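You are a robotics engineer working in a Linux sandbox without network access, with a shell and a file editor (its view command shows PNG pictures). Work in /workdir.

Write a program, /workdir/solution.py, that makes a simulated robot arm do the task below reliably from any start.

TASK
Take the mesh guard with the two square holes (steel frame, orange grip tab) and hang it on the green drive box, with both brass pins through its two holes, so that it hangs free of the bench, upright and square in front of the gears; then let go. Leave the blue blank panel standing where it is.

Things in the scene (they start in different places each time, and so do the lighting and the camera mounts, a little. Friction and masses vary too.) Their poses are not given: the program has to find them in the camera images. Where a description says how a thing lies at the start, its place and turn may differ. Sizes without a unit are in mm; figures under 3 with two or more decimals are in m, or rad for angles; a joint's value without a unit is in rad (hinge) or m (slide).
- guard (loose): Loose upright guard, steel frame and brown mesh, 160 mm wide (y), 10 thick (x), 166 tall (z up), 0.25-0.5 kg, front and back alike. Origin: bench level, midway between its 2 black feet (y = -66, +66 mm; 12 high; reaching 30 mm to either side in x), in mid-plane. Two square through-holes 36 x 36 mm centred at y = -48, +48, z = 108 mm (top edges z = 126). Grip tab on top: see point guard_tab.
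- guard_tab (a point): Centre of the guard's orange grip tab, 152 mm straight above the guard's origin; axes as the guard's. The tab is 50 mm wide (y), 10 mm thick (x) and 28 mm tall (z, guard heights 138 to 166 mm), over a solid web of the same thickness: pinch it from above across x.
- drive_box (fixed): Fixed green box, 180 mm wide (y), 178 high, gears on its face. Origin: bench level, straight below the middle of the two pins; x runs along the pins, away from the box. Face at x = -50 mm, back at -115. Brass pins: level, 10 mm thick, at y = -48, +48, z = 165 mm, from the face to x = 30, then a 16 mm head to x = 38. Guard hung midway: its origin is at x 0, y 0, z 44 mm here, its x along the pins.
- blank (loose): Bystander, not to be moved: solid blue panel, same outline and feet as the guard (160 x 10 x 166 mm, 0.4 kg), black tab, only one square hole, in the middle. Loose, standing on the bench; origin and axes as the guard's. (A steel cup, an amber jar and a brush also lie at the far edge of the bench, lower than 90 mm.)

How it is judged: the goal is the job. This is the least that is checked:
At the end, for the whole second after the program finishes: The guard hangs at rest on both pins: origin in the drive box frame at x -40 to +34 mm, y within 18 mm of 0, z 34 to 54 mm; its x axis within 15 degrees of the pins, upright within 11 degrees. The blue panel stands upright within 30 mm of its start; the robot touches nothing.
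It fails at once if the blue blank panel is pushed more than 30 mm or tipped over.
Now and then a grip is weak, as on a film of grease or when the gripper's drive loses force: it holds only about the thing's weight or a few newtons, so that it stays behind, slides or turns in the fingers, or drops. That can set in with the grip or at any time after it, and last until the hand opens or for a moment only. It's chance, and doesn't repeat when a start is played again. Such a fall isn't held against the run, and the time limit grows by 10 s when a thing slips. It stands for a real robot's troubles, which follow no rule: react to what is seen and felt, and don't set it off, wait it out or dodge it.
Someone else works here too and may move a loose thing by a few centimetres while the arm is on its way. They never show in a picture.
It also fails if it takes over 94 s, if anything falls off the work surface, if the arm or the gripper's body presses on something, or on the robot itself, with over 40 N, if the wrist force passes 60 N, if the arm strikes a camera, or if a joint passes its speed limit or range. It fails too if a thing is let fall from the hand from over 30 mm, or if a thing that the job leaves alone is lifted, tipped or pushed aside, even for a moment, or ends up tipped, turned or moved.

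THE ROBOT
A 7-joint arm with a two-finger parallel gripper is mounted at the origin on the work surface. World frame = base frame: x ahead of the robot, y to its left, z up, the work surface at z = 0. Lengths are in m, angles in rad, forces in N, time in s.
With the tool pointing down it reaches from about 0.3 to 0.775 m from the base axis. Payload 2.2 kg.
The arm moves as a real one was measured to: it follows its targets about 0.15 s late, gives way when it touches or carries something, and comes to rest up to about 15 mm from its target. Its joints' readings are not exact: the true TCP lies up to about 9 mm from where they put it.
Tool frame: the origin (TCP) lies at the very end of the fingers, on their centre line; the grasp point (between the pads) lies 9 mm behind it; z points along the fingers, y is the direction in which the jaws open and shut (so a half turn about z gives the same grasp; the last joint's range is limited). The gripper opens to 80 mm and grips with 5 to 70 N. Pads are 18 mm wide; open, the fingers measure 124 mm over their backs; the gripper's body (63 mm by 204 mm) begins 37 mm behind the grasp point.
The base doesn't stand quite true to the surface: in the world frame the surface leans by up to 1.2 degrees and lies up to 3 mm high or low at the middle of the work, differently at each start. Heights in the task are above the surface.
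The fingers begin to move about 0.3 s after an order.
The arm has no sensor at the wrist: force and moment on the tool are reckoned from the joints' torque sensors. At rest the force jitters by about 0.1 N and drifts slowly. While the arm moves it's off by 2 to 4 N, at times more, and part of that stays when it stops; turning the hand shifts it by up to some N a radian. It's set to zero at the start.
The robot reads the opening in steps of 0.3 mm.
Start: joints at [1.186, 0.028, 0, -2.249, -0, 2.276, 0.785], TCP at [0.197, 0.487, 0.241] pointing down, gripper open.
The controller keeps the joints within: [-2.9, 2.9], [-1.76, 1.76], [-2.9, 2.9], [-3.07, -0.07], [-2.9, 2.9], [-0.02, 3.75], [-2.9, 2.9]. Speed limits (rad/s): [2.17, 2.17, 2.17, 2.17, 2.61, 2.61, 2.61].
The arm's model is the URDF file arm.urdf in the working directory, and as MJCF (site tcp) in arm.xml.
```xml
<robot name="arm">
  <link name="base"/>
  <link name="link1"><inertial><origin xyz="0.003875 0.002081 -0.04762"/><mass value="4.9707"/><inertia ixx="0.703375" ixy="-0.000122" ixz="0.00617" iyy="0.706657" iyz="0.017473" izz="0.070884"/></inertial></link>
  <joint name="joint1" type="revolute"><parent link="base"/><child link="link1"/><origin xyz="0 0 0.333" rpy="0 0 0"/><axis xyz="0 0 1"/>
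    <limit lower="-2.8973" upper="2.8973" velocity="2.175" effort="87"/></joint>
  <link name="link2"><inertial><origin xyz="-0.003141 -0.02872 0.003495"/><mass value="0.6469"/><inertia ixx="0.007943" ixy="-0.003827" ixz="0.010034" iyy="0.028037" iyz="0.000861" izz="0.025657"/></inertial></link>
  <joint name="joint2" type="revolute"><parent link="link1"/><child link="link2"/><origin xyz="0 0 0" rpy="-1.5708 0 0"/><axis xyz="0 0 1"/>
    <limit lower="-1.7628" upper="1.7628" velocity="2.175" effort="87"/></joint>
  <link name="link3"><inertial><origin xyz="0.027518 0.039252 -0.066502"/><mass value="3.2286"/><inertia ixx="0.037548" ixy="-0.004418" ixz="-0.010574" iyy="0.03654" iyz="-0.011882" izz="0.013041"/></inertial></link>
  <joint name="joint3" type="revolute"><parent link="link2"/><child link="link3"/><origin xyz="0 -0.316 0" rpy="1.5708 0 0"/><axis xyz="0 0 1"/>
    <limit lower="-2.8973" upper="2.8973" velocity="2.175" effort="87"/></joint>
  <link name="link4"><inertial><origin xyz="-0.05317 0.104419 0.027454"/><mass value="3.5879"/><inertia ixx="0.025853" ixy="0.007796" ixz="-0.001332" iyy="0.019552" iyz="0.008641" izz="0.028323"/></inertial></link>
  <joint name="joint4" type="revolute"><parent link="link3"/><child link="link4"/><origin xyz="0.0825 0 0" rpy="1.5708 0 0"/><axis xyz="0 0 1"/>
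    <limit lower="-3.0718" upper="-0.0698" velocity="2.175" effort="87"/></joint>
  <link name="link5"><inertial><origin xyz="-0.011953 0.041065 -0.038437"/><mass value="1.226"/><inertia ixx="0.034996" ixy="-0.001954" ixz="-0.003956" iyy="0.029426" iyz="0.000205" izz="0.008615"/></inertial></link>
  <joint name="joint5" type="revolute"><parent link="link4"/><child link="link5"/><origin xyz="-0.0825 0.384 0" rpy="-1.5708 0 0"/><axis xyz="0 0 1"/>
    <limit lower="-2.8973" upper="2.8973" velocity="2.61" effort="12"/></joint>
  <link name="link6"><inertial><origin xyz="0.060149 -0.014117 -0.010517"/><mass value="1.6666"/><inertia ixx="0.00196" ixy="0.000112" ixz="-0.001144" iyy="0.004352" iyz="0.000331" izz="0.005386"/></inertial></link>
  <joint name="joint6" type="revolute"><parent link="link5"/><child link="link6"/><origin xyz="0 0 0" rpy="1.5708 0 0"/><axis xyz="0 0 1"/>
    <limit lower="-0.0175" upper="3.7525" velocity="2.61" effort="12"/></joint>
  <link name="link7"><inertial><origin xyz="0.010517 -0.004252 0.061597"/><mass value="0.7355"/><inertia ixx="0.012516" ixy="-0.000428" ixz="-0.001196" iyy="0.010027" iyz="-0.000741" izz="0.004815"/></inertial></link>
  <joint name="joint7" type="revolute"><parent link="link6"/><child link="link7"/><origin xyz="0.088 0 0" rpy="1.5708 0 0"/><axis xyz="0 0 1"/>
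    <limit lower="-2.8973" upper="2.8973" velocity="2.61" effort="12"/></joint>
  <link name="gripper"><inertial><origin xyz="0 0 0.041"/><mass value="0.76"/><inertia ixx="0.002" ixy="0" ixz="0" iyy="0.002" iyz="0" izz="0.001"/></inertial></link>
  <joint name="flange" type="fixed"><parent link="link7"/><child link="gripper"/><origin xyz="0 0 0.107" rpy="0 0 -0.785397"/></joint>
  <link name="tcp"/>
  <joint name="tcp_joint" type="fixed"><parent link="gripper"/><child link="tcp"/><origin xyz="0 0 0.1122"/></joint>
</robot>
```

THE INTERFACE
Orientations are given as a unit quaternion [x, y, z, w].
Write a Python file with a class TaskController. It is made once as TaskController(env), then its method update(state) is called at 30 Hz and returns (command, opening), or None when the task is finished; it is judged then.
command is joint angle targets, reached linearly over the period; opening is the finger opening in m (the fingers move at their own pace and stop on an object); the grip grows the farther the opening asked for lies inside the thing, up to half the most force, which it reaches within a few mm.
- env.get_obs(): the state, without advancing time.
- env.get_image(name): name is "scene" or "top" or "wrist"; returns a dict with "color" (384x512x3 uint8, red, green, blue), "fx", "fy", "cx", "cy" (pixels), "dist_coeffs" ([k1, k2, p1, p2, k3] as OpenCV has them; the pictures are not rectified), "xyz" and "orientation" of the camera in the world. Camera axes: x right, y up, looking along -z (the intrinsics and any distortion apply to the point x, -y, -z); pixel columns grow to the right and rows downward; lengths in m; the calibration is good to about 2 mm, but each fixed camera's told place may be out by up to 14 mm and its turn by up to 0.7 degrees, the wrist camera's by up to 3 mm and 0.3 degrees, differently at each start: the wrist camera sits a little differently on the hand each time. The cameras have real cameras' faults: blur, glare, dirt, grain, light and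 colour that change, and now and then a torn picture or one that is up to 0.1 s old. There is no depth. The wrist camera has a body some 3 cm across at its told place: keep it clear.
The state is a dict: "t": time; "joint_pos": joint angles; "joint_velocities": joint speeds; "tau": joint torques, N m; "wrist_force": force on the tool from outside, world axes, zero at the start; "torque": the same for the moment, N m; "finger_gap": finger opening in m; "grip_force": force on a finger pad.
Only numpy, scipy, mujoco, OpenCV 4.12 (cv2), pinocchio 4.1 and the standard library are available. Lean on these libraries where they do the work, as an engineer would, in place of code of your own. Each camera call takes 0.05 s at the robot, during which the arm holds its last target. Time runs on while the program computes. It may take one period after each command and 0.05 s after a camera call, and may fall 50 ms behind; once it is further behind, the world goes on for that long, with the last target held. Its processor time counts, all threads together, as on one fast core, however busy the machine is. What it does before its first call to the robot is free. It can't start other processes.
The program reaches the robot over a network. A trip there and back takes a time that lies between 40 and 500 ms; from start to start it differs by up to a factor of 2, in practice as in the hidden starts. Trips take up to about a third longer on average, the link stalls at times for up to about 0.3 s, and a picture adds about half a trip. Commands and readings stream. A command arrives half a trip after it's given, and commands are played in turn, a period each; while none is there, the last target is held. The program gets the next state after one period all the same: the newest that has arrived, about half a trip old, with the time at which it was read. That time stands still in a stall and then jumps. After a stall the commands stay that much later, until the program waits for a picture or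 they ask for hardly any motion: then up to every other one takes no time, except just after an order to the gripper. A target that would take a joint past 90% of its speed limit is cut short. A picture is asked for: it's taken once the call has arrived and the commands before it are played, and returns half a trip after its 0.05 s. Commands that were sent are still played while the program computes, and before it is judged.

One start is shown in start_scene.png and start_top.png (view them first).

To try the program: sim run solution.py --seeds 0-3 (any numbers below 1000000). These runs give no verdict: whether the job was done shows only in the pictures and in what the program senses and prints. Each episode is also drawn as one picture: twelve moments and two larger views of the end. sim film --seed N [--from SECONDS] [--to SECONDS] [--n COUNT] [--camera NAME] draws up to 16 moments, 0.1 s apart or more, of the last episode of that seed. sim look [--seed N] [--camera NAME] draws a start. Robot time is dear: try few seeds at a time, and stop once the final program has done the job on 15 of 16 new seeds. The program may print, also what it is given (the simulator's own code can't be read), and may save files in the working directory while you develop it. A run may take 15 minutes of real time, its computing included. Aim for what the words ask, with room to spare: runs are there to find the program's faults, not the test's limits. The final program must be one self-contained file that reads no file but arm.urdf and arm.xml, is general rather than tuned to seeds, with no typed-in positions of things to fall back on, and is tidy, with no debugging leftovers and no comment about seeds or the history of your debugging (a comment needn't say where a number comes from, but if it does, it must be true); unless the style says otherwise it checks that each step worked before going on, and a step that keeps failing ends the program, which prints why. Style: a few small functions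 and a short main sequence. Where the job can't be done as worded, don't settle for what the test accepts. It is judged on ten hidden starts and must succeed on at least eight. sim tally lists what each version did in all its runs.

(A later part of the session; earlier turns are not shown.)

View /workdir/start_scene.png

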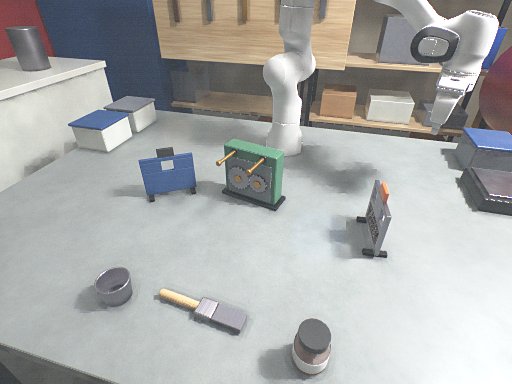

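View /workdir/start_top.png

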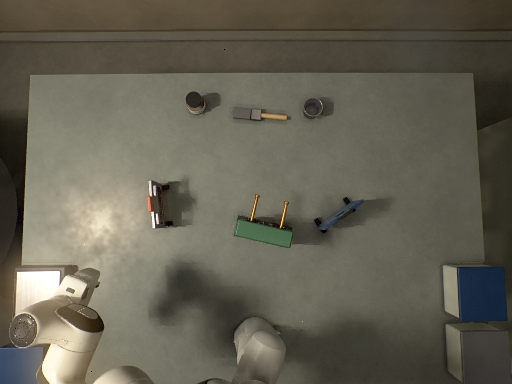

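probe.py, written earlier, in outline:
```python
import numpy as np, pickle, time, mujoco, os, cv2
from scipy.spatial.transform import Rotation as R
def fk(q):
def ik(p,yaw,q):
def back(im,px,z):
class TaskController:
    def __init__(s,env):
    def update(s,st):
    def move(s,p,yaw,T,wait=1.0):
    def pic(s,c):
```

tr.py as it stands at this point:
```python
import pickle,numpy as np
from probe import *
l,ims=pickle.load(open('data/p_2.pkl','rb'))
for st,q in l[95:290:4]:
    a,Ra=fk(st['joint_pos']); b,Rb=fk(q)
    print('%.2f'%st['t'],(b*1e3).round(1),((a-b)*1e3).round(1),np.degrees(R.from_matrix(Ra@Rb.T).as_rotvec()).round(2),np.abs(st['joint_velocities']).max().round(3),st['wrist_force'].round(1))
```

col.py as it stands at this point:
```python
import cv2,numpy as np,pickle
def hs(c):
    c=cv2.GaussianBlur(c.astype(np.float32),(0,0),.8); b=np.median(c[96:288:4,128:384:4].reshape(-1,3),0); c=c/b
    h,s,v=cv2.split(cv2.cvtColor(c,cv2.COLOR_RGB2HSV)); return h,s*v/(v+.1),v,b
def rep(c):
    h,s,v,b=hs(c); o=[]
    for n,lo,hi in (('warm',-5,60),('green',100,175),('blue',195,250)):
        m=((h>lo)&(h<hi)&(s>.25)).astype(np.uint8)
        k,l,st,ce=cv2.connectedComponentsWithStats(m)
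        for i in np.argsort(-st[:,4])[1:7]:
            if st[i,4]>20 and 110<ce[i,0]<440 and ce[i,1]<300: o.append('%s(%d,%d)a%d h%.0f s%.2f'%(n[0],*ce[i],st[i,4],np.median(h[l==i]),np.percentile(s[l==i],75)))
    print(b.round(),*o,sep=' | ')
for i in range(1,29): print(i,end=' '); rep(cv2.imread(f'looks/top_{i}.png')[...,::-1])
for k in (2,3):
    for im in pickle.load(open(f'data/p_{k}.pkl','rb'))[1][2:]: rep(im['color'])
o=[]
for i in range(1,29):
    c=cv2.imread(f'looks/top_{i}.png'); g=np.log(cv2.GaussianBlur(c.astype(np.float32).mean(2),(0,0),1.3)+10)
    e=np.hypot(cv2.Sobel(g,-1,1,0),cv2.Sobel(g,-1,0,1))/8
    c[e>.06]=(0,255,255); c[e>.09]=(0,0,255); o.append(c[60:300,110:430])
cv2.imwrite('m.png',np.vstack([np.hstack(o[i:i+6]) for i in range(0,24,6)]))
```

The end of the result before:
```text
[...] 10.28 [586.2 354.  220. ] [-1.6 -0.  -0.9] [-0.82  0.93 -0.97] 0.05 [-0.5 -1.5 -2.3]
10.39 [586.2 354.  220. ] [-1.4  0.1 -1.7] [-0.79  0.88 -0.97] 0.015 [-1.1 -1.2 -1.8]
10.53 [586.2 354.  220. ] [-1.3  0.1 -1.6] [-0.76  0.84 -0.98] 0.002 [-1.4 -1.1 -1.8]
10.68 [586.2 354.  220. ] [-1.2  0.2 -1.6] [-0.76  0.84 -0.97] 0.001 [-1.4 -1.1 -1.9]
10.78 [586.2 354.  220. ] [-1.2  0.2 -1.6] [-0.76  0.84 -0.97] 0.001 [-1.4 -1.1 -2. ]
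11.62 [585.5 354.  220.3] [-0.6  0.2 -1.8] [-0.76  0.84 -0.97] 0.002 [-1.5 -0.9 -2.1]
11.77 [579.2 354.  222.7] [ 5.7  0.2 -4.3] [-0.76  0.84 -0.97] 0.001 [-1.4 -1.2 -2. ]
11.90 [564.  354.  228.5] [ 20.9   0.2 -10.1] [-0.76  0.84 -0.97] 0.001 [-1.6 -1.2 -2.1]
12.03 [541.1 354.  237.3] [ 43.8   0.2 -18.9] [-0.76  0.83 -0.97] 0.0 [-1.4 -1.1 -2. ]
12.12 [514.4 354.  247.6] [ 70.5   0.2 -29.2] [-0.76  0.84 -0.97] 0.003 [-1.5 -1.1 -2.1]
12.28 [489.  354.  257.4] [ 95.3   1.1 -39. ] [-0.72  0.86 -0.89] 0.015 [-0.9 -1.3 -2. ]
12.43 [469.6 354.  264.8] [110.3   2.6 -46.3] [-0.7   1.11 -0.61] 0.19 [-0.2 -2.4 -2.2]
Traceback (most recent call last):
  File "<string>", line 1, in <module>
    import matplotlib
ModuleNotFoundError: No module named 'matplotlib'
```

```bash
cd /workdir; cat > tr.py <<'E'
import pickle,numpy as np
from probe import *
for f in (2,3):
  l,ims=pickle.load(open(f'data/p_{f}.pkl','rb'))
  for im in ims[2:]:
    k=max(i for i,(s,q) in enumerate(l) if s['t']<im['st']['t']-1e-3)
    print((im['st']['joint_pos']-l[k][1]).round(4)*1e3, np.sign(l[k-31][1]-l[k-36][1]))
E
python3 tr.py
```

```text
[ 10.  -11.8  -7.3 -28.8  -0.   38.1  19.6] [-1.  1.  0.  1.  1. -1. -1.]
[  8.   -5.3  -7.3 -13.9  -0.    5.4  18.7] [-1.  1.  0.  1.  1.  1. -1.]
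[  8.   10.5  -7.3  17.1  -0.  -26.   18.7] [ 1.  1.  0. -1. -1.  1.  1.]
[ -7.2  17.4   7.8  22.5  -0.  -28.6 -21.5] [ 1. -1.  0. -1. -1. -1.  1.]
[12.4 16.1 -9.8  8.7 -0.  -0.4 19.4] [-1.  1.  0.  1.  1. -1. -1.]
[ 12.4   9.   -9.8  12.1  -0.  -25.7  19.3] [-1.  1.  0. -1. -1.  1.  1.]
[ 12.4   6.6  -9.8  10.9   0.  -26.2  19.2] [-1.  1.  0. -1. -1.  1.  1.]
[ 10.5  10.3  -9.8  -9.6  -0.   37.2 -21.5] [ 1. -1.  0.  1.  1. -1.  1.]
[ 15.5  -4.  -12.8 -18.2  -6.1  26.4  19.5] [-1.  1.  0.  1.  1. -1. -1.]
[ -6.8   0.2   5.2  -5.1  -6.1  -8.3 -20.9] [ 1.  1.  0.  1. -1.  1.  1.]
[ -6.8   8.8   5.2  14.6  -6.  -30.5 -20.6] [-1.  1.  0. -1. -1.  1.  1.]
[ 5.9 14.3 -3.5  6.3 -6.  10.2 21.6] [-1. -1.  0. -1.  1. -1. -1.]
[-19.5  -8.9  18.9 -24.   -5.6  36.2 -19.7] [ 1.  1.  0.  1.  1. -1.  1.]
[-19.4   9.2  18.9  12.8  -5.6 -26.1 -19.7] [-1.  1.  0. -1. -1.  1.  1.]
[-19.4   6.9  18.8  11.3  -5.6 -26.3 -19.8] [-1.  1.  0. -1. -1.  1.  1.]
[-18.4  10.   18.2  -9.6  -5.6  36.9 -19.8] [ 1. -1.  0.  1.  1. -1.  1.]
```

```bash
cd /workdir; cat > solution.py <<'E'
"""Hang the mesh guard on the two pins of the drive box.

The top camera gives a rough layout; the wrist camera then measures the pins and the guard's tab.
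The guard is pinched by its tab, carried low around the other things, slid over the pins and let down.

A pose is an array [x, y, z, yaw] of something upright. The hand's yaw is that of a guard between its jaws.
"""
import itertools

import cv2
import mujoco
import numpy as np
from scipy import ndimage, sparse
from scipy.optimize import least_squares
from scipy.spatial.transform import Rotation

RATE = 30
ATTEMPTS = 5

TAB_Z, TAB_TOP = 0.152, 0.166   # in the guard's frame
PIN_Y, PIN_Z, HEAD_END = 0.048, 0.165, 0.038   # in the box's frame
BOX_TOP = 0.178
HUNG_Z = 0.044                  # the guard's height when it hangs
THREAD_Z = 0.057                # the guard's height with its holes centred on the pins
STANDOFF = 0.064                # where the guard waits in front of the pins
GRIP_Z = TAB_Z - 0.009          # the TCP in the guard's frame when pinching the tab
OPEN, SHUT = 0.05, 0.0
REACH = (0.32, 0.75)
MAX_TWIST = 1.85                # most hand yaw, counted from the arm's bearing, that the last joint allows

# Hue range (degrees) and least saturation, with the bench balanced to grey.
COLOURS = {"orange": (-15, 31, 0.2), "brass": (25, 65, 0.17), "green": (105, 180, 0.12), "blue": (200, 250, 0.17)}


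class Mishap(Exception):
    """A step did not work."""


# ---------------------------------------------------------------- geometry

def place(pose, points):
    """World coordinates of points given in the frame of a pose."""
    c, s = np.cos(pose[3]), np.sin(pose[3])
    return np.asarray(points) @ np.array([[c, s, 0], [-s, c, 0], [0, 0, 1]]) + pose[:3]


def shifted(pose, x=0.0, y=0.0, z=0.0):
    """The pose moved along its own axes."""
    return np.append(place(pose, [x, y, z]), pose[3])


def half_turn(angle):
    """The angle folded into +-90 degrees: front and back of the guard are alike."""
    return (angle + np.pi / 2) % np.pi - np.pi / 2


def relative(frame, pose):
    """A pose as seen from a frame."""
    return np.append(place([0, 0, 0, -frame[3]], pose[:3] - frame[:3]), half_turn(pose[3] - frame[3]))


def brick(xs, ys, zs, bevel=0.0):
    """Corner points of a block with bevelled edges."""
    corners = np.array(list(itertools.product(xs, ys, zs)))
    inward = np.sign(corners.mean(0) - corners) * bevel
    return np.vstack([corners + inward * (1 - axis) for axis in np.eye(3)]) if bevel else corners


def rod(xs, y, z, radius):
    """Rim points of a cylinder along x."""
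    turn = np.linspace(0, 2 * np.pi, 16, endpoint=False)
    return np.array([[x, y + radius * np.cos(a), z + radius * np.sin(a)] for x in xs for a in turn])


# Shapes are lists of convex parts.
TAB = [brick((-0.005, 0.005), (-0.025, 0.025), (0.138, TAB_TOP), bevel=0.001)]
PANEL = [brick((-0.005, 0.005), (-0.08, 0.08), (0.012, 0.138))]
FEET = [brick((-0.03, 0.03), (y - 0.012, y + 0.012), (0, 0.012)) for y in (-0.066, 0.066)]
FINGERS = [brick((-0.028, 0.028), (-0.013, 0.013), (GRIP_Z, TAB_TOP))]
BOX = [brick((-0.115, -0.05), (-0.09, 0.09), (0.012, BOX_TOP))]
BOX_BASE = [brick((-0.125, -0.035), (-0.1, 0.1), (0, 0.012))]
PINS = [rod(xs, y, PIN_Z, radius) for y in (-PIN_Y, PIN_Y)
        for xs, radius in (((-0.047, 0.03), 0.005), ((0.03, HEAD_END), 0.008))]


# ---------------------------------------------------------------- vision

class View:
    """One picture with its camera model."""

    def __init__(self, image):
        self.matrix = np.array([[image["fx"], 0, image["cx"]], [0, image["fy"], image["cy"]], [0, 0, 1]])
        self.distortion = np.asarray(image["dist_coeffs"], float)
        self.position = np.array(image["xyz"], float)
        self.axes = Rotation.from_quat(image["orientation"]).as_matrix() * [1, -1, -1]
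        self.rgb = cv2.GaussianBlur(image["color"].astype(np.float32), (0, 0), 0.8)
        bench = np.median(self.rgb[20:280:4, 100:-100:4].reshape(-1, 3), axis=0)
        hue, saturation, value = cv2.split(cv2.cvtColor(self.rgb / (bench + 1), cv2.COLOR_RGB2HSV))
        self.hue = (hue + 60) % 360 - 60
        self.saturation = saturation * value / (value + 0.1)

    def project(self, points):
        """Undistorted pixels, counted from the optical axis, of world points."""
        local = (points - self.position) @ self.axes
        return self.matrix[0, 0] * local[:, :2] / np.maximum(local[:, 2:], 0.01)

    def undistort(self, pixels):
        pixels = np.asarray(pixels, float).reshape(-1, 1, 2)
        return self.matrix[0, 0] * cv2.undistortPoints(pixels, self.matrix, self.distortion)[:, 0]

    def at_height(self, outline, z):
        """Where the rays through undistorted pixels meet the level z."""
        rays = np.column_stack([outline, np.full(len(outline), self.matrix[0, 0])]) @ self.axes.T
        return self.position + rays * ((z - self.position[2]) / rays[:, 2:])

    def blobs(self, colour, least_area, bridge=1, convex=True):
        """Outlines of the patches of a colour, the largest and truest first. Gaps up to bridge pixels are closed."""
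        low, high, floor = COLOURS[colour]
        mask = (self.hue > low) & (self.hue < high) & (self.saturation > floor)
        mask = cv2.morphologyEx(mask.astype(np.uint8), cv2.MORPH_OPEN, np.ones((2, 2), np.uint8)) > 0
        mask &= self.saturation > floor
        _, labels, stats, _ = cv2.connectedComponentsWithStats(
            cv2.dilate(mask.astype(np.uint8), np.ones((bridge, bridge), np.uint8)))
        found = []
        for label in 1 + np.argsort(-stats[1:, cv2.CC_STAT_AREA])[:12]:
            patch = mask & (labels == label)
            if patch.sum() < least_area:
                continue
            patch &= self.saturation > 0.5 * np.percentile(self.saturation[patch], 85)
            contours, _ = cv2.findContours(patch.astype(np.uint8), cv2.RETR_EXTERNAL, cv2.CHAIN_APPROX_NONE)
            contour = np.vstack(contours) if bridge > 1 else max(contours, key=len)
            if convex:
                filled = cv2.fillConvexPoly(np.zeros(mask.shape, np.uint8), cv2.convexHull(contour), 1)
                contour = cv2.findContours(filled, cv2.RETR_EXTERNAL, cv2.CHAIN_APPROX_NONE)[0][0]
            contour = contour[:, 0]
            contour = contour[np.all((contour > 2) & (contour < np.array(mask.shape[::-1]) - 4), axis=1)]
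            trueness = np.minimum(self.hue[patch] - low, high - self.hue[patch]) * self.saturation[patch] ** 2
            if len(contour) > 8:
                found.append((trueness.sum(), self.undistort(contour)))
        return [outline for _, outline in sorted(found, key=lambda item: -item[0])]

    def distances(self, outline, shape, pose):
        """Signed distances, in pixels, from outline points to the silhouette of a shape."""
        result = np.full(len(outline), np.inf)
        for part in shape:
            pixels = self.project(place(pose, part))
            hull = pixels[cv2.convexHull(pixels.astype(np.float32), returnPoints=False)[:, 0]]
            sides = np.roll(hull, -1, axis=0) - hull
            normals = sides[:, ::-1] * [1, -1] / (np.linalg.norm(sides, axis=1, keepdims=True) + 1e-12)
            result = np.minimum(result, (outline @ normals.T - np.sum(hull * normals, axis=1)).max(axis=1))
        return result

    def fit(self, outline, shape, guess, z_spread):
        """The pose near the guess whose silhouette matches the outline, and the share of the outline matched."""
        outline = outline[::1 + len(outline) // 400]

        def misfit(v):
            return self.distances(outline, shape, v[:4]) - v[4]   # v[4]: how far blur swells the outline

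        def residuals(v):
            return np.append(misfit(v), [(v[2] - guess[2]) / z_spread, v[4]])

        v = np.append(guess, 0.0)
        for loss, scale in (("soft_l1", 3.0), ("cauchy", 1.5)):
            v = least_squares(residuals, v, loss=loss, f_scale=scale, x_scale=[1e-3, 1e-3, 1e-3, 1e-2, 1],
                              max_nfev=20, ftol=1e-4).x
        return v[:4], np.mean(np.abs(misfit(v)) < 2.0)

    def rough_pose(self, outline, height, z=0.0):
        """A pose at level z for an outline that lies height above it and is longest along y, and that length."""
        points = self.at_height(outline, z + height)[:, :2]
        centre, (a, b), degrees = cv2.minAreaRect(points.astype(np.float32))
        return np.array([*centre, z, half_turn(np.radians(degrees) + (np.pi / 2 if a > b else 0))]), max(a, b)


def find_in_layout(view, colour, shape, height, lengths, least_area, bridge=1):
    """Pose of the best patch of a colour that is within reach and of a fitting length, seen from the top camera."""
    for outline in view.blobs(colour, least_area, bridge):
        pose, length = view.rough_pose(outline, height)
        if pose[0] > 0.15 and np.hypot(*pose[:2]) < REACH[1] and lengths[0] < length < lengths[1]:
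            return view.fit(outline, shape, pose, z_spread=1e-4)[0]
    raise Mishap(f"the top camera shows nothing {colour} of the right size")


def find_box(view):
    """Pose of the box from the top camera; the side with the brass on it is the front."""
    centre = find_in_layout(view, "green", [BOX[0] - BOX[0].mean(0) * [1, 0, 0]], BOX_TOP, (0.14, 0.27), 300, 3)
    brass = view.at_height(np.vstack(view.blobs("brass", 12) or [np.empty((0, 2))]), PIN_Z)
    sides = [shifted(centre + [0, 0, 0, turn], x=-BOX[0][:, 0].mean()) for turn in (0, np.pi)]
    return max(sides, key=lambda pose: np.sum(np.linalg.norm(brass - place(pose, [0, 0, PIN_Z]), axis=1) < 0.065))


def find_guard(view):
    return find_in_layout(view, "orange", TAB, TAB_Z, (0.03, 0.085), 15)


def find_blank(view):
    return find_in_layout(view, "blue", PANEL, 0.12, (0.12, 0.24), 50, 21)


def find_clutter(view, poses):
    """Points on whatever lies on the bench beyond the things at the given poses."""
    shade = np.log(cv2.GaussianBlur(view.rgb.mean(axis=2), (0, 0), 1.0) + 10)
    edges = np.argwhere(np.hypot(*np.gradient(shade)) > 0.07)[:, ::-1]
    points = view.at_height(view.undistort(edges), 0.0)[:, :2]
    centres = np.array(poses)[:, :2]
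    apart = np.linalg.norm(points[:, None] - centres, axis=2).min(axis=1) > 0.15
    return points[apart & (points[:, 0] > centres[:, 0].max() + 0.05)]


def measure_pins(view, box):
    """Pose of the box from a wrist picture of both pins."""
    pins = [outline for outline in view.blobs("brass", 250, convex=False)
            if view.rough_pose(outline, PIN_Z)[1] > 0.05
            and np.linalg.norm(view.rough_pose(outline, PIN_Z)[0][:2] - box[:2]) < 0.1][:2]
    if len(pins) < 2:
        raise Mishap("the wrist camera does not show both pins")
    a, b = (view.rough_pose(outline, PIN_Z)[0] for outline in pins)
    guess = np.append((a + b)[:3] / 2, box[3])
    pose, matched = view.fit(np.vstack(pins), PINS, guess, z_spread=0.02)
    print("pins", pose.round(4), matched)  # DBG
    if matched < 0.6 or abs(pose[2]) > 0.03:
        raise Mishap("the pins do not look as they should")
    return pose


def measure_tab(view, guard, z_spread=0.02):
    """Pose of the upright guard from a wrist picture of its tab."""
    for outline in view.blobs("orange", 250)[:2]:
        guess = view.rough_pose(outline, TAB_TOP - 0.005, guard[2])[0]
        pose, matched = view.fit(outline, TAB, guess, z_spread)
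        print("tab", pose.round(4), matched)  # DBG
        if matched > 0.8 and -0.03 < pose[2] < 0.08:
            pose[3] = guard[3] + half_turn(pose[3] - guard[3])
            return pose
    raise Mishap("the wrist camera does not show the guard standing or hanging")


def tab_edge(view):
    """Picture row of the near end of the pinched tab; it changes when the tab slides or turns in the fingers."""
    for outline in view.blobs("orange", 250)[:1]:
        return np.percentile(outline[:, 1], 3)
    raise Mishap("the tab is not in the fingers")


# ---------------------------------------------------------------- route

class Bench:
    """Maps of the free room around the things on the bench, seen from above."""
    CELL, CORNER, SIZE = 0.002, np.array([0.0, -0.8]), (500, 800)

    def __init__(self, box, blank, clutter):
        low = [place(box, part) for part in BOX + BOX_BASE] + [place(blank, part) for part in PANEL + FEET]
        self.room_low = self.room(low, clutter)
        self.room_pins = self.room([place(box, part) for part in PINS], clutter[:0])

    def cells(self, points):
        return np.clip(np.rint((points - self.CORNER) / self.CELL).astype(np.int32), 0, np.array(self.SIZE) - 1)

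    def room(self, parts, points):
        free = np.ones(self.SIZE, np.uint8)
        for part in parts:
            cv2.fillConvexPoly(free, cv2.convexHull(self.cells(part[:, :2])[:, ::-1].astype(np.int32)), 0)
        free[tuple(self.cells(points).T)] = 0
        return cv2.distanceTransform(free, cv2.DIST_L2, 5) * self.CELL

    def clearance(self, poses):
        """Least gap between the held guard and anything else, for rows of [x, y, yaw]. The feet pass under the pins."""
        upper = [(x, y) for x in (-0.005, 0.005) for y in np.linspace(-0.08, 0.08, 11)] + [*FINGERS[0][::2, :2]]
        feet = np.vstack(FEET)[::2, :2]
        c, s = np.cos(poses[:, 2]), np.sin(poses[:, 2])
        gap = np.full(len(poses), np.inf)
        for points, room in ((upper, np.minimum(self.room_low, self.room_pins)), (feet, self.room_low)):
            for x, y in points:
                spots = poses[:, :2] + np.column_stack([c * x - s * y, s * x + c * y])
                gap = np.minimum(gap, room[tuple(self.cells(spots).T)])
        return gap

    def cheapest_path(self, start, goal):
        """Rows of [x, y, yaw] from start to goal, trading length against clearance on a lattice."""
        step, margin = np.array([0.015, 0.015, 0.2]), np.array([0.22, 0.1, 1.2])
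        lowest = np.floor((np.minimum(start, goal) - margin - start) / step).astype(int)
        counts = np.ceil((np.maximum(start, goal) + margin - start) / step).astype(int) - lowest + 1
        nodes = start + (np.indices(counts).reshape(3, -1).T + lowest) * step
        radius, twist = np.hypot(nodes[:, 0], nodes[:, 1]), nodes[:, 2] - np.arctan2(nodes[:, 1], nodes[:, 0])
        cost = 1 + (0.04 / (self.clearance(nodes) + 0.001)) ** 3
        cost += 1e4 * ((radius < REACH[0]) | (radius > REACH[1]) | (twist > MAX_TWIST + 0.1))
        index = np.arange(len(nodes)).reshape(counts)
        inner, links = index[1:-1, 1:-1, 1:-1].ravel(), []
        for move in list(itertools.product((-1, 0, 1), repeat=3))[:13]:
            other = inner + np.dot(move, [counts[1] * counts[2], counts[2], 1])
            links.append((np.linalg.norm(move * step * [1, 1, 0.08]) * (cost[inner] + cost[other]), inner, other))
        weights, rows, columns = map(np.concatenate, zip(*links))
        graph = sparse.csr_matrix((weights, (rows, columns)), shape=(len(nodes),) * 2)
        first, last = (index[tuple(np.rint((pose - start) / step).astype(int) - lowest)] for pose in (start, goal))
        previous = sparse.csgraph.dijkstra(graph, directed=False, indices=last, return_predecessors=True)[1]
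        chain = [first]
        while chain[-1] != last:
            chain.append(previous[chain[-1]])
        path = np.vstack([[start] * 4, nodes[chain[1:-1]], [goal] * 5])
        return ndimage.gaussian_filter1d(path, 1.0, axis=0, mode="nearest", truncate=3)

    def route(self, start, goal):
        """Poses for the guard: low around the other things, where a drop does least harm, else over them."""
        flat = self.cheapest_path(start[[0, 1, 3]], goal[[0, 1, 3]])
        gaps = self.clearance(flat)
        print("gaps", gaps[[0, -1]], gaps.min(), len(flat))  # DBG
        if gaps[-1] < 0.004:
            raise Mishap("there is no room for the guard in front of the pins")
        if gaps.min() > min(0.02, gaps[0] - 0.004, gaps[-1] - 0.004):
            return [np.insert(flat, 2, np.linspace(start[2], goal[2], len(flat)), axis=1)]
        above = [np.array([pose[0], pose[1], BOX_TOP + 0.04, pose[3]]) for pose in (start, goal)]
        return [pose[None] for pose in above + [goal]]


# ---------------------------------------------------------------- arm

class Arm:
    """Motions of the downward-pointing hand. They are generators that yield one command a period."""

    def __init__(self, env):
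        self.env = env
        self.model = mujoco.MjModel.from_xml_path("arm.xml")
        self.data = mujoco.MjData(self.model)
        self.state = env.get_obs()
        self.joints = np.array(self.state["joint_pos"])
        self.target = self.pose()
        self.trim = np.zeros(6)     # added to the target to make up for friction and sag
        self.opening = OPEN
        self.trip = 0.5             # time there and back over the network
        self.holding = False

    def kinematics(self, joints):
        self.data.qpos[:] = joints
        mujoco.mj_kinematics(self.model, self.data)
        mujoco.mj_comPos(self.model, self.data)
        return self.data.site_xpos[0].copy(), self.data.site_xmat[0].reshape(3, 3).copy()

    def pose(self):
        """The hand's pose by the joint readings."""
        position, axes = self.kinematics(self.state["joint_pos"])
        return np.append(position, np.arctan2(axes[1, 1], axes[0, 1]))

    def error(self, joints, trim=np.zeros(6)):
        """Shift and turn from the hand at these joint angles to the target."""
        position, axes = self.kinematics(joints)
        wanted = Rotation.from_rotvec(trim[3:]) * Rotation.from_euler("xz", [np.pi, self.target[3] + np.pi / 2])
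        turn = Rotation.from_matrix(wanted.as_matrix() @ axes.T).as_rotvec()
        return np.append(self.target[:3] + trim[:3] - position, turn)

    def tick(self):
        """Command the target for one period. The third joint stays put, which keeps the elbow up."""
        jacobian, free = np.zeros((6, 7)), [0, 1, 3, 4, 5, 6]
        joints = self.joints.copy()
        for _ in range(3):
            error = self.error(joints, self.trim)
            mujoco.mj_jacSite(self.model, self.data, jacobian[:3], jacobian[3:], 0)
            joints[free] += np.linalg.lstsq(jacobian[:, free], error, rcond=1e-2)[0]
        joints = np.clip(joints, self.joints - 1.6 / RATE, self.joints + 1.6 / RATE)
        self.joints = np.clip(joints, self.model.jnt_range[:, 0] + 0.05, self.model.jnt_range[:, 1] - 0.05)
        yield self.joints, self.opening
        if self.holding and self.state["finger_gap"] < 0.005:
            self.holding = False
            raise Mishap("the guard slipped out of the fingers")

    def wait(self, seconds):
        for _ in range(round(seconds * RATE)):
            yield from self.tick()

    def rest(self):
        """Wait until the commands sent have been played and the arm stands still."""
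        earliest = self.state["t"] + 1.2 * self.trip + 0.2
        for _ in range(3 * RATE):
            yield from self.tick()
            if self.state["t"] > earliest and np.abs(self.state["joint_velocities"]).max() < 0.02:
                return

    def move(self, path, speed, max_force=20.0):
        """Go through one pose or several, starting and stopping gently. Stops and backs off on touching something."""
        path = np.vstack([self.target, path])
        along = np.append(0, np.cumsum(np.linalg.norm(np.diff(path, axis=0) * [1, 1, 1, 0.2], axis=1) + 1e-9))
        pace = np.convolve(np.ones(1 + int(along[-1] / speed * RATE)), np.hanning(round(0.4 * RATE + 30 * speed)))
        start_force, passed = np.array(self.state["wrist_force"]), [self.target]
        for distance in np.cumsum(pace) / pace.sum() * along[-1]:
            self.target = np.array([np.interp(distance, along, column) for column in path.T])
            passed.append(self.target)
            yield from self.tick()
            if np.linalg.norm(self.state["wrist_force"] - start_force) > max_force:
                for self.target in passed[:-round((self.trip + 0.5) * RATE):-2]:
                    yield from self.tick()
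                raise Mishap("the hand or the guard ran into something")

    def settle(self, tolerance=0.0015):
        """Trim the command until the joint readings put the hand on its target."""
        for _ in range(3):
            yield from self.rest()
            error = self.error(self.state["joint_pos"])
            print("  settle", self.state["t"], (error * 1e3).round(1), self.state["wrist_force"].round(1))  # DBG
            if np.linalg.norm(error[:3]) < tolerance and np.abs(error[3:]).max() < 12 * tolerance:
                return
            for _ in range(6):
                self.trim = np.clip(self.trim + 0.8 * error / 6, -TRIM_LIMIT, TRIM_LIMIT)
                yield from self.tick()
        yield from self.rest()

    def look(self, camera, measure):
        """What measure makes of a picture taken at rest; a bad picture is taken again."""
        yield from self.wait(0.4)
        for retries in (2, 1, 0):
            asked = self.env.get_obs()["t"]
            image = self.env.get_image(camera)
            self.state = self.env.get_obs()
            self.trip = min(self.trip, (self.state["t"] - asked) / 1.3)
            SAVED.append((camera, image, self.state, self.target))  # DBG
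            try:
                return measure(View(image))
            except Mishap:
                if not retries:
                    raise
            yield from self.wait(0.1)

    def set_jaws(self, opening):
        """Open or shut the jaws and wait until they stand still."""
        self.opening, self.holding = opening, False
        earliest, gaps = self.state["t"] + self.trip + 0.45, []
        for _ in range(3 * RATE):
            yield from self.tick()
            gaps.append((self.state["t"], self.state["finger_gap"]))
            recent = [gap for t, gap in gaps if t > self.state["t"] - 0.15]
            arrived = abs(recent[-1] - opening) < 0.002 or self.state["grip_force"] > 2
            if self.state["t"] > earliest and np.ptp(recent) < 0.0007 and arrived:
                return


TRIM_LIMIT = np.array([0.015] * 3 + [0.05] * 3)
SAVED = []  # DBG


# ---------------------------------------------------------------- the job

def travel(arm, pose):
    """Take the empty hand to a pose, above everything on the bench."""
    level = max(BOX_TOP + 0.07, pose[2])
    if arm.target[2] < level - 0.02:
        yield from arm.move([*arm.target[:2], level, arm.target[3]], 0.2)
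    ends = np.array([arm.target, pose])
    bearing, radius = np.arctan2(ends[:, 1], ends[:, 0]), np.hypot(ends[:, 0], ends[:, 1])
    bearing, radius, z, yaw = np.linspace(*np.column_stack([bearing, radius, [arm.target[2], level], ends[:, 3]]), 20).T
    yield from arm.move(np.column_stack([radius * np.cos(bearing), radius * np.sin(bearing), z, yaw]), 0.35)


def survey(arm):
    """Poses of box, guard and blank and points on the clutter, all lined up with the wrist camera's view of the pins."""
    def layout(view):
        poses = [find_box(view), find_guard(view), find_blank(view)]
        return poses, find_clutter(view, poses)

    (rough, guard, blank), clutter = yield from arm.look("top", layout)
    rough[3] = (rough[3] + np.pi) % (2 * np.pi) - np.pi
    print("layout", rough.round(3), guard.round(3), blank.round(3), len(clutter))  # DBG
    yield from travel(arm, shifted(rough, -0.03, -0.015, PIN_Z + 0.1))
    box = yield from arm.look("wrist", lambda view: measure_pins(view, rough))
    shift = (box - rough) * [1, 1, 0, 0]
    return box, guard + shift, blank + shift, clutter + shift[:2]


def sight_guard(arm, guard, box):
    """Bring the open hand just above the tab and measure the guard's pose from there."""
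    if np.linalg.norm(arm.target[:2] - guard[:2]) > 0.03 or abs(half_turn(arm.target[3] - guard[3])) > 0.2:
        guard = np.append(guard[:3], box[3] + half_turn(guard[3] - box[3]))
        if guard[3] - np.arctan2(guard[1], guard[0]) > MAX_TWIST:
            guard[3] -= np.pi
        yield from travel(arm, shifted(guard, z=TAB_TOP + 0.08))
        guard = yield from arm.look("wrist", lambda view: measure_tab(view, guard))
    for _ in range(4):
        yield from arm.move(shifted(guard, z=TAB_TOP + 0.03), 0.15)
        expected, guard = guard, (yield from arm.look("wrist", lambda view: measure_tab(view, guard)))
        if np.all(np.abs(relative(expected, guard)) < [0.008, 0.008, 0.012, 0.1]):
            return guard
    raise Mishap("the guard does not stay in one place")


def pinch(arm, guard):
    """Grip the tab. Returns the TCP in the guard's frame and how the tab looks in the fingers."""
    yield from arm.move(shifted(guard, z=GRIP_Z), 0.07, max_force=10)
    yield from arm.settle(0.002)
    outlines, view = yield from arm.look("wrist", lambda view: (view.blobs("orange", 250), view))
    print("check", np.percentile(np.abs(view.distances(outlines[0], TAB, guard)), [50, 80, 95]))  # DBG
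    if not outlines or np.percentile(np.abs(view.distances(outlines[0], TAB, guard)), 90) > 12:
        raise Mishap("the tab is no longer where it was measured")
    grip = relative(guard, arm.pose())[:3] * [0, 1, 1]
    yield from arm.set_jaws(SHUT)
    print("grip", arm.state["t"], grip.round(4), arm.state["finger_gap"], arm.state["grip_force"])  # DBG
    if not 0.007 < arm.state["finger_gap"] < 0.013:
        raise Mishap("the fingers did not shut on the tab")
    arm.holding = True
    return grip, (yield from arm.look("wrist", tab_edge))


def check_grip(arm, edge):
    now = yield from arm.look("wrist", tab_edge)
    print("edge", arm.state["t"], now - edge, arm.state["grip_force"], arm.state["wrist_force"].round(1))  # DBG
    if abs(now - edge) > 5:
        raise Mishap("the guard has shifted in the fingers")


def carry(arm, guard, box, bench, grip):
    """Lift the guard off the bench and take it to the front of the pins."""
    lifted = shifted(guard, z=0.045)
    legs = bench.route(lifted, shifted(box, x=STANDOFF, z=THREAD_Z))
    yield from arm.move(shifted(lifted, *grip), 0.08)
    for leg in legs:
        yield from arm.move([shifted(pose, *grip) for pose in leg], 0.17, max_force=14)


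def thread(arm, box, grip, edge):
    """Slide the holes over the heads of the pins, up to the middle of the pins."""
    yield from arm.move(shifted(shifted(box, x=HEAD_END + 0.017, z=THREAD_Z), *grip), 0.04, max_force=10)
    yield from arm.settle()
    yield from check_grip(arm, edge)
    yield from arm.move(shifted(shifted(box, z=THREAD_Z), *grip), 0.035, max_force=9)
    yield from arm.rest()
    print("in", arm.state["t"], relative(box, arm.pose()).round(4), arm.state["wrist_force"].round(1))  # DBG
    if relative(box, arm.pose())[0] > 0.012:
        raise Mishap("the guard did not go over the pins")


def let_down(arm, pose, grip):
    """Lower the guard until it rests at the pose, and let go."""
    yield from arm.move(shifted(shifted(pose, z=-0.004), *grip), 0.04)
    yield from arm.rest()
    print("down", arm.state["t"], relative(pose, arm.pose()).round(4), arm.state["wrist_force"].round(1))  # DBG
    yield from arm.set_jaws(OPEN)
    arm.trim[:] = 0


def hangs_well(guard, box):
    return np.all(np.abs(relative(shifted(box, z=HUNG_Z), guard)) < [0.02, 0.013, 0.007, 0.12])


def hang_guard(arm):
    box, guard, blank, clutter = yield from survey(arm)
    bench = Bench(box, blank, clutter)
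    for _ in range(ATTEMPTS):
        try:
            guard = yield from sight_guard(arm, guard, box)
            print("guard", arm.state["t"], relative(box, guard).round(4))  # DBG
            if hangs_well(guard, box):
                yield from arm.move(shifted(arm.target, z=0.04), 0.15)
                print("The guard hangs on both pins.")
                return
            grip, edge = yield from pinch(arm, guard)
            yield from carry(arm, guard, box, bench, grip)
            yield from thread(arm, box, grip, edge)
            guard = shifted(box, z=HUNG_Z)
            yield from let_down(arm, guard, grip)
        except Mishap as mishap:
            print(f"At {arm.state['t']:.1f} s: {mishap}.")
            raise


class TaskController:
    def __init__(self, env):
        self.arm = Arm(env)
        self.job = hang_guard(self.arm)

    def update(self, state):
        self.arm.state = state
        LOG.append((state, self.arm.target))  # DBG
        try:
            command = next(self.job, None)
        except Mishap as mishap:
            print(f"Giving up: {mishap}.")
            command = None
        if command is None: dump()  # DBG
        return command
LOG = []  # DBG
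def dump():  # DBG
    import pickle; name = "data/r_%d.pkl" % (SAVED[0][1]["xyz"][0] * 1e6); print(name); pickle.dump((LOG, SAVED), open(name, "wb"))  # DBG
E
cat > off.py <<'E'
import pickle,time
from solution import *
np.set_printoptions(precision=3,suppress=True,linewidth=200)
for k in (2,3):
    ims=pickle.load(open(f'data/p_{k}.pkl','rb'))[1]
    v=View(ims[0]); b,g=find_box(v),find_guard(v); print(b,g,find_blank(v))
    for i,im in enumerate(ims[2:]):
        t=time.time()
        try: measure_pins(View(im),b) if i<4 else measure_tab(View(im),g)
        except Mishap as e: print(e)
        print('   t',round(time.time()-t,3))
top=ims[0]; o=[]
for s in range(1,29):
    c=cv2.imread(f'looks/top_{s}.png'); top['color']=c[...,::-1].copy(); v=View(top); t=time.time()
    try:
        P=[find_box(v),find_guard(v),find_blank(v)]; cl=find_clutter(v,P); t1=time.time()-t
        b,g,bl=P; g[3]=b[3]+half_turn(g[3]-b[3])
        if g[3]-np.arctan2(g[1],g[0])>MAX_TWIST: g[3]-=np.pi
        legs=Bench(b,bl,cl).route(g,shifted(b,x=STANDOFF)); print(s,b,relative(b,bl),len(legs),round(t1,2),round(time.time()-t,2))
    except Mishap as e: print(s,e); continue
    c=cv2.resize(c,None,fx=1.5,fy=1.5)
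    def px(p): return ((v.project(p)+v.matrix[:2,2]+.5)*1.5-.5).round().astype(np.int32)
    for p in legs[0][::3]: cv2.polylines(c,[px(place(p,[[0,-.08,0],[0,.08,0]]))],False,(255,255,0))
    for p,sh in zip(P,(BOX+PINS+BOX_BASE,TAB+PANEL+FEET,PANEL+FEET)):
        for part in sh: cv2.polylines(c,[cv2.convexHull(px(place(p,part)))],True,(0,0,255))
    for p in px(np.c_[cl,0*cl[:,0]]): cv2.circle(c,tuple(map(int,p)),0,(0,255,255))
    o.append(c[130:410,160:650])
while len(o)<28:o.append(o[0]*0)
cv2.imwrite('m.png',np.vstack([np.hstack(o[i:i+4]) for i in range(0,28,4)]))
E
python3 off.py
```

View /workdir/m.png

```text
[ 0.516  0.373 -0.     0.059] [ 0.511  0.043 -0.    -0.094] [ 0.489 -0.322 -0.     0.197]
pins [0.522 0.382 0.006 0.037] 0.916
   t 0.032
pins [0.52  0.383 0.004 0.038] 0.8966565349544073
   t 0.033
pins [0.519 0.384 0.004 0.038] 0.8821428571428571
   t 0.036
pins [0.521 0.383 0.006 0.04 ] 0.9316770186335404
   t 0.029
tab [ 0.506  0.066 -0.01  -0.108] 1.0
   t 0.015
tab [ 0.506  0.069 -0.002 -0.102] 0.9854368932038835
   t 0.014
tab [ 0.505  0.071  0.    -0.1  ] 0.9770992366412213
   t 0.016
tab [ 0.504  0.069 -0.003 -0.096] 1.0
   t 0.018
[ 0.406 -0.362  0.    -0.274] [ 0.517  0.344 -0.     0.169] [ 0.517  0.03  -0.    -0.267]
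pins [ 0.39  -0.374 -0.    -0.301] 0.9519230769230769
   t 0.028
the wrist camera does not show both pins
   t 0.012
the wrist camera does not show both pins
   t 0.012
pins [ 0.391 -0.374 -0.002 -0.304] 0.9757085020242915
   t 0.035
tab [ 0.73   0.007 -0.004  0.211] 0.7846153846153846
the wrist camera does not show the guard standing or hanging
   t 0.025
the wrist camera does not show the guard standing or hanging
   t 0.008
the wrist camera does not show the guard standing or hanging
   t 0.008
the wrist camera does not show the guard standing or hanging
   t 0.009
gaps [0.031 0.02 ] 0.0 37
1 [0.61  0.299 0.    0.359] [-0.273 -0.484 -0.    -0.168] 3 0.04 0.1
gaps [0.148 0.019] 0.019181400537490845 59
2 [ 0.405 -0.362  0.    -0.284] [-0.003  0.408 -0.     0.013] 1 0.04 0.11
gaps [0.148 0.02 ] 0.020000001415610313 32
3 [ 0.549  0.357 -0.     0.063] [-0.076 -0.699  0.     0.121] 1 0.04 0.08
gaps [0.073 0.02 ] 0.019575200974941254 55
4 [ 0.568 -0.202  0.    -0.284] [-0.045  0.23  -0.     0.261] 1 0.05 0.1
gaps [0.036 0.02 ] 0.020000001415610313 15
5 [ 0.546 -0.105  0.    -0.097] [-0.107  0.349 -0.    -0.369] 1 0.03 0.05
6 the top camera shows nothing orange of the right size
gaps [0.259 0.019] 0.018787600100040436 39
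7 [ 0.543 -0.026  0.    -0.202] [ 0.007 -0.294 -0.    -0.391] 1 0.04 0.1
gaps [0.06  0.019] 0.018787600100040436 27
8 [ 0.489 -0.245  0.     0.175] [ 0.175  0.478 -0.    -0.259] 1 0.05 0.08
gaps [0.237 0.019] 0.019181400537490845 34
9 [0.45  0.017 0.    0.226] [ 0.035 -0.366 -0.    -0.475] 1 0.04 0.08
gaps [0.165 0.019] 0.019181400537490845 37
10 [ 0.578 -0.066  0.    -0.25 ] [ 0.024 -0.215 -0.     0.244] 1 0.04 0.08
gaps [0.078 0.02 ] 0.019575200974941254 38
11 [ 0.404 -0.32   0.    -0.301] [-0.15   0.534 -0.     0.706] 1 0.03 0.07
gaps [0.124 0.021] 0.020787598565220833 32
12 [ 0.476  0.079  0.    -0.206] [ 0.122 -0.315 -0.     0.374] 1 0.04 0.07
gaps [0.192 0.02 ] 0.020393799990415573 38
13 [ 0.562  0.014  0.    -0.165] [ 0.062 -0.274 -0.     0.575] 1 0.04 0.09
gaps [0.076 0.02 ] 0.0 39
14 [0.658 0.369 0.    0.268] [-0.269 -0.638 -0.    -0.988] 3 0.04 0.09
gaps [0.169 0.02 ] 0.0 38
15 [ 0.608 -0.356  0.    -0.282] [-0.258  0.595 -0.     0.521] 3 0.04 0.1
gaps [0.124 0.02 ] 0.020000001415610313 34
16 [ 0.496 -0.113  0.    -0.065] [ 0.043 -0.236 -0.     0.557] 1 0.04 0.08
gaps [0.081 0.021] 0.0 32
17 [ 0.631 -0.365  0.    -0.082] [-0.17   0.583 -0.     0.401] 3 0.04 0.08
18 the top camera shows nothing orange of the right size
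gaps [0.036 0.02 ] 0.020375199615955353 24
19 [ 0.528  0.308 -0.    -0.298] [ 0.161 -0.559  0.     0.444] 1 0.04 0.06
gaps [0.086 0.02 ] 0.020000001415610313 39
20 [ 0.432 -0.312  0.    -0.017] [ 0.084  0.608 -0.    -0.095] 1 0.04 0.09
gaps [0.074 0.02 ] 0.020375199615955353 29
21 [ 0.615 -0.06   0.    -0.25 ] [-0.201  0.348 -0.     0.44 ] 1 0.05 0.09
gaps [0.111 0.02 ] 0.020000001415610313 32
22 [ 0.504 -0.     0.     0.105] [ 0.002  0.303 -0.    -0.353] 1 0.04 0.07
gaps [0.243 0.019] 0.0 50
23 [ 0.649 -0.265  0.    -0.264] [-0.693  0.929 -0.     0.295] 3 0.05 0.13
gaps [0.054 0.015] 0.014787600375711918 43
24 [ 0.486 -0.219  0.    -0.012] [ 0.06   0.177 -0.    -0.319] 1 0.04 0.08
gaps [0.096 0.02 ] 0.020000001415610313 28
25 [ 0.49  -0.087  0.    -0.055] [ 0.05  -0.19  -0.     0.339] 1 0.04 0.08
gaps [0.086 0.02 ] 0.020000001415610313 36
26 [ 0.536  0.251 -0.     0.144] [-0.088 -0.575  0.    -0.303] 1 0.04 0.08
gaps [0.099 0.02 ] 0.020000001415610313 44
27 [ 0.432 -0.227  0.    -0.136] [ 0.028  0.224 -0.    -0.382] 1 0.04 0.09
gaps [0.118 0.019] 0.019181400537490845 30
28 [ 0.569  0.368  0.    -0.299] [ 0.141 -0.679 -0.     0.615] 1 0.04 0.09
```

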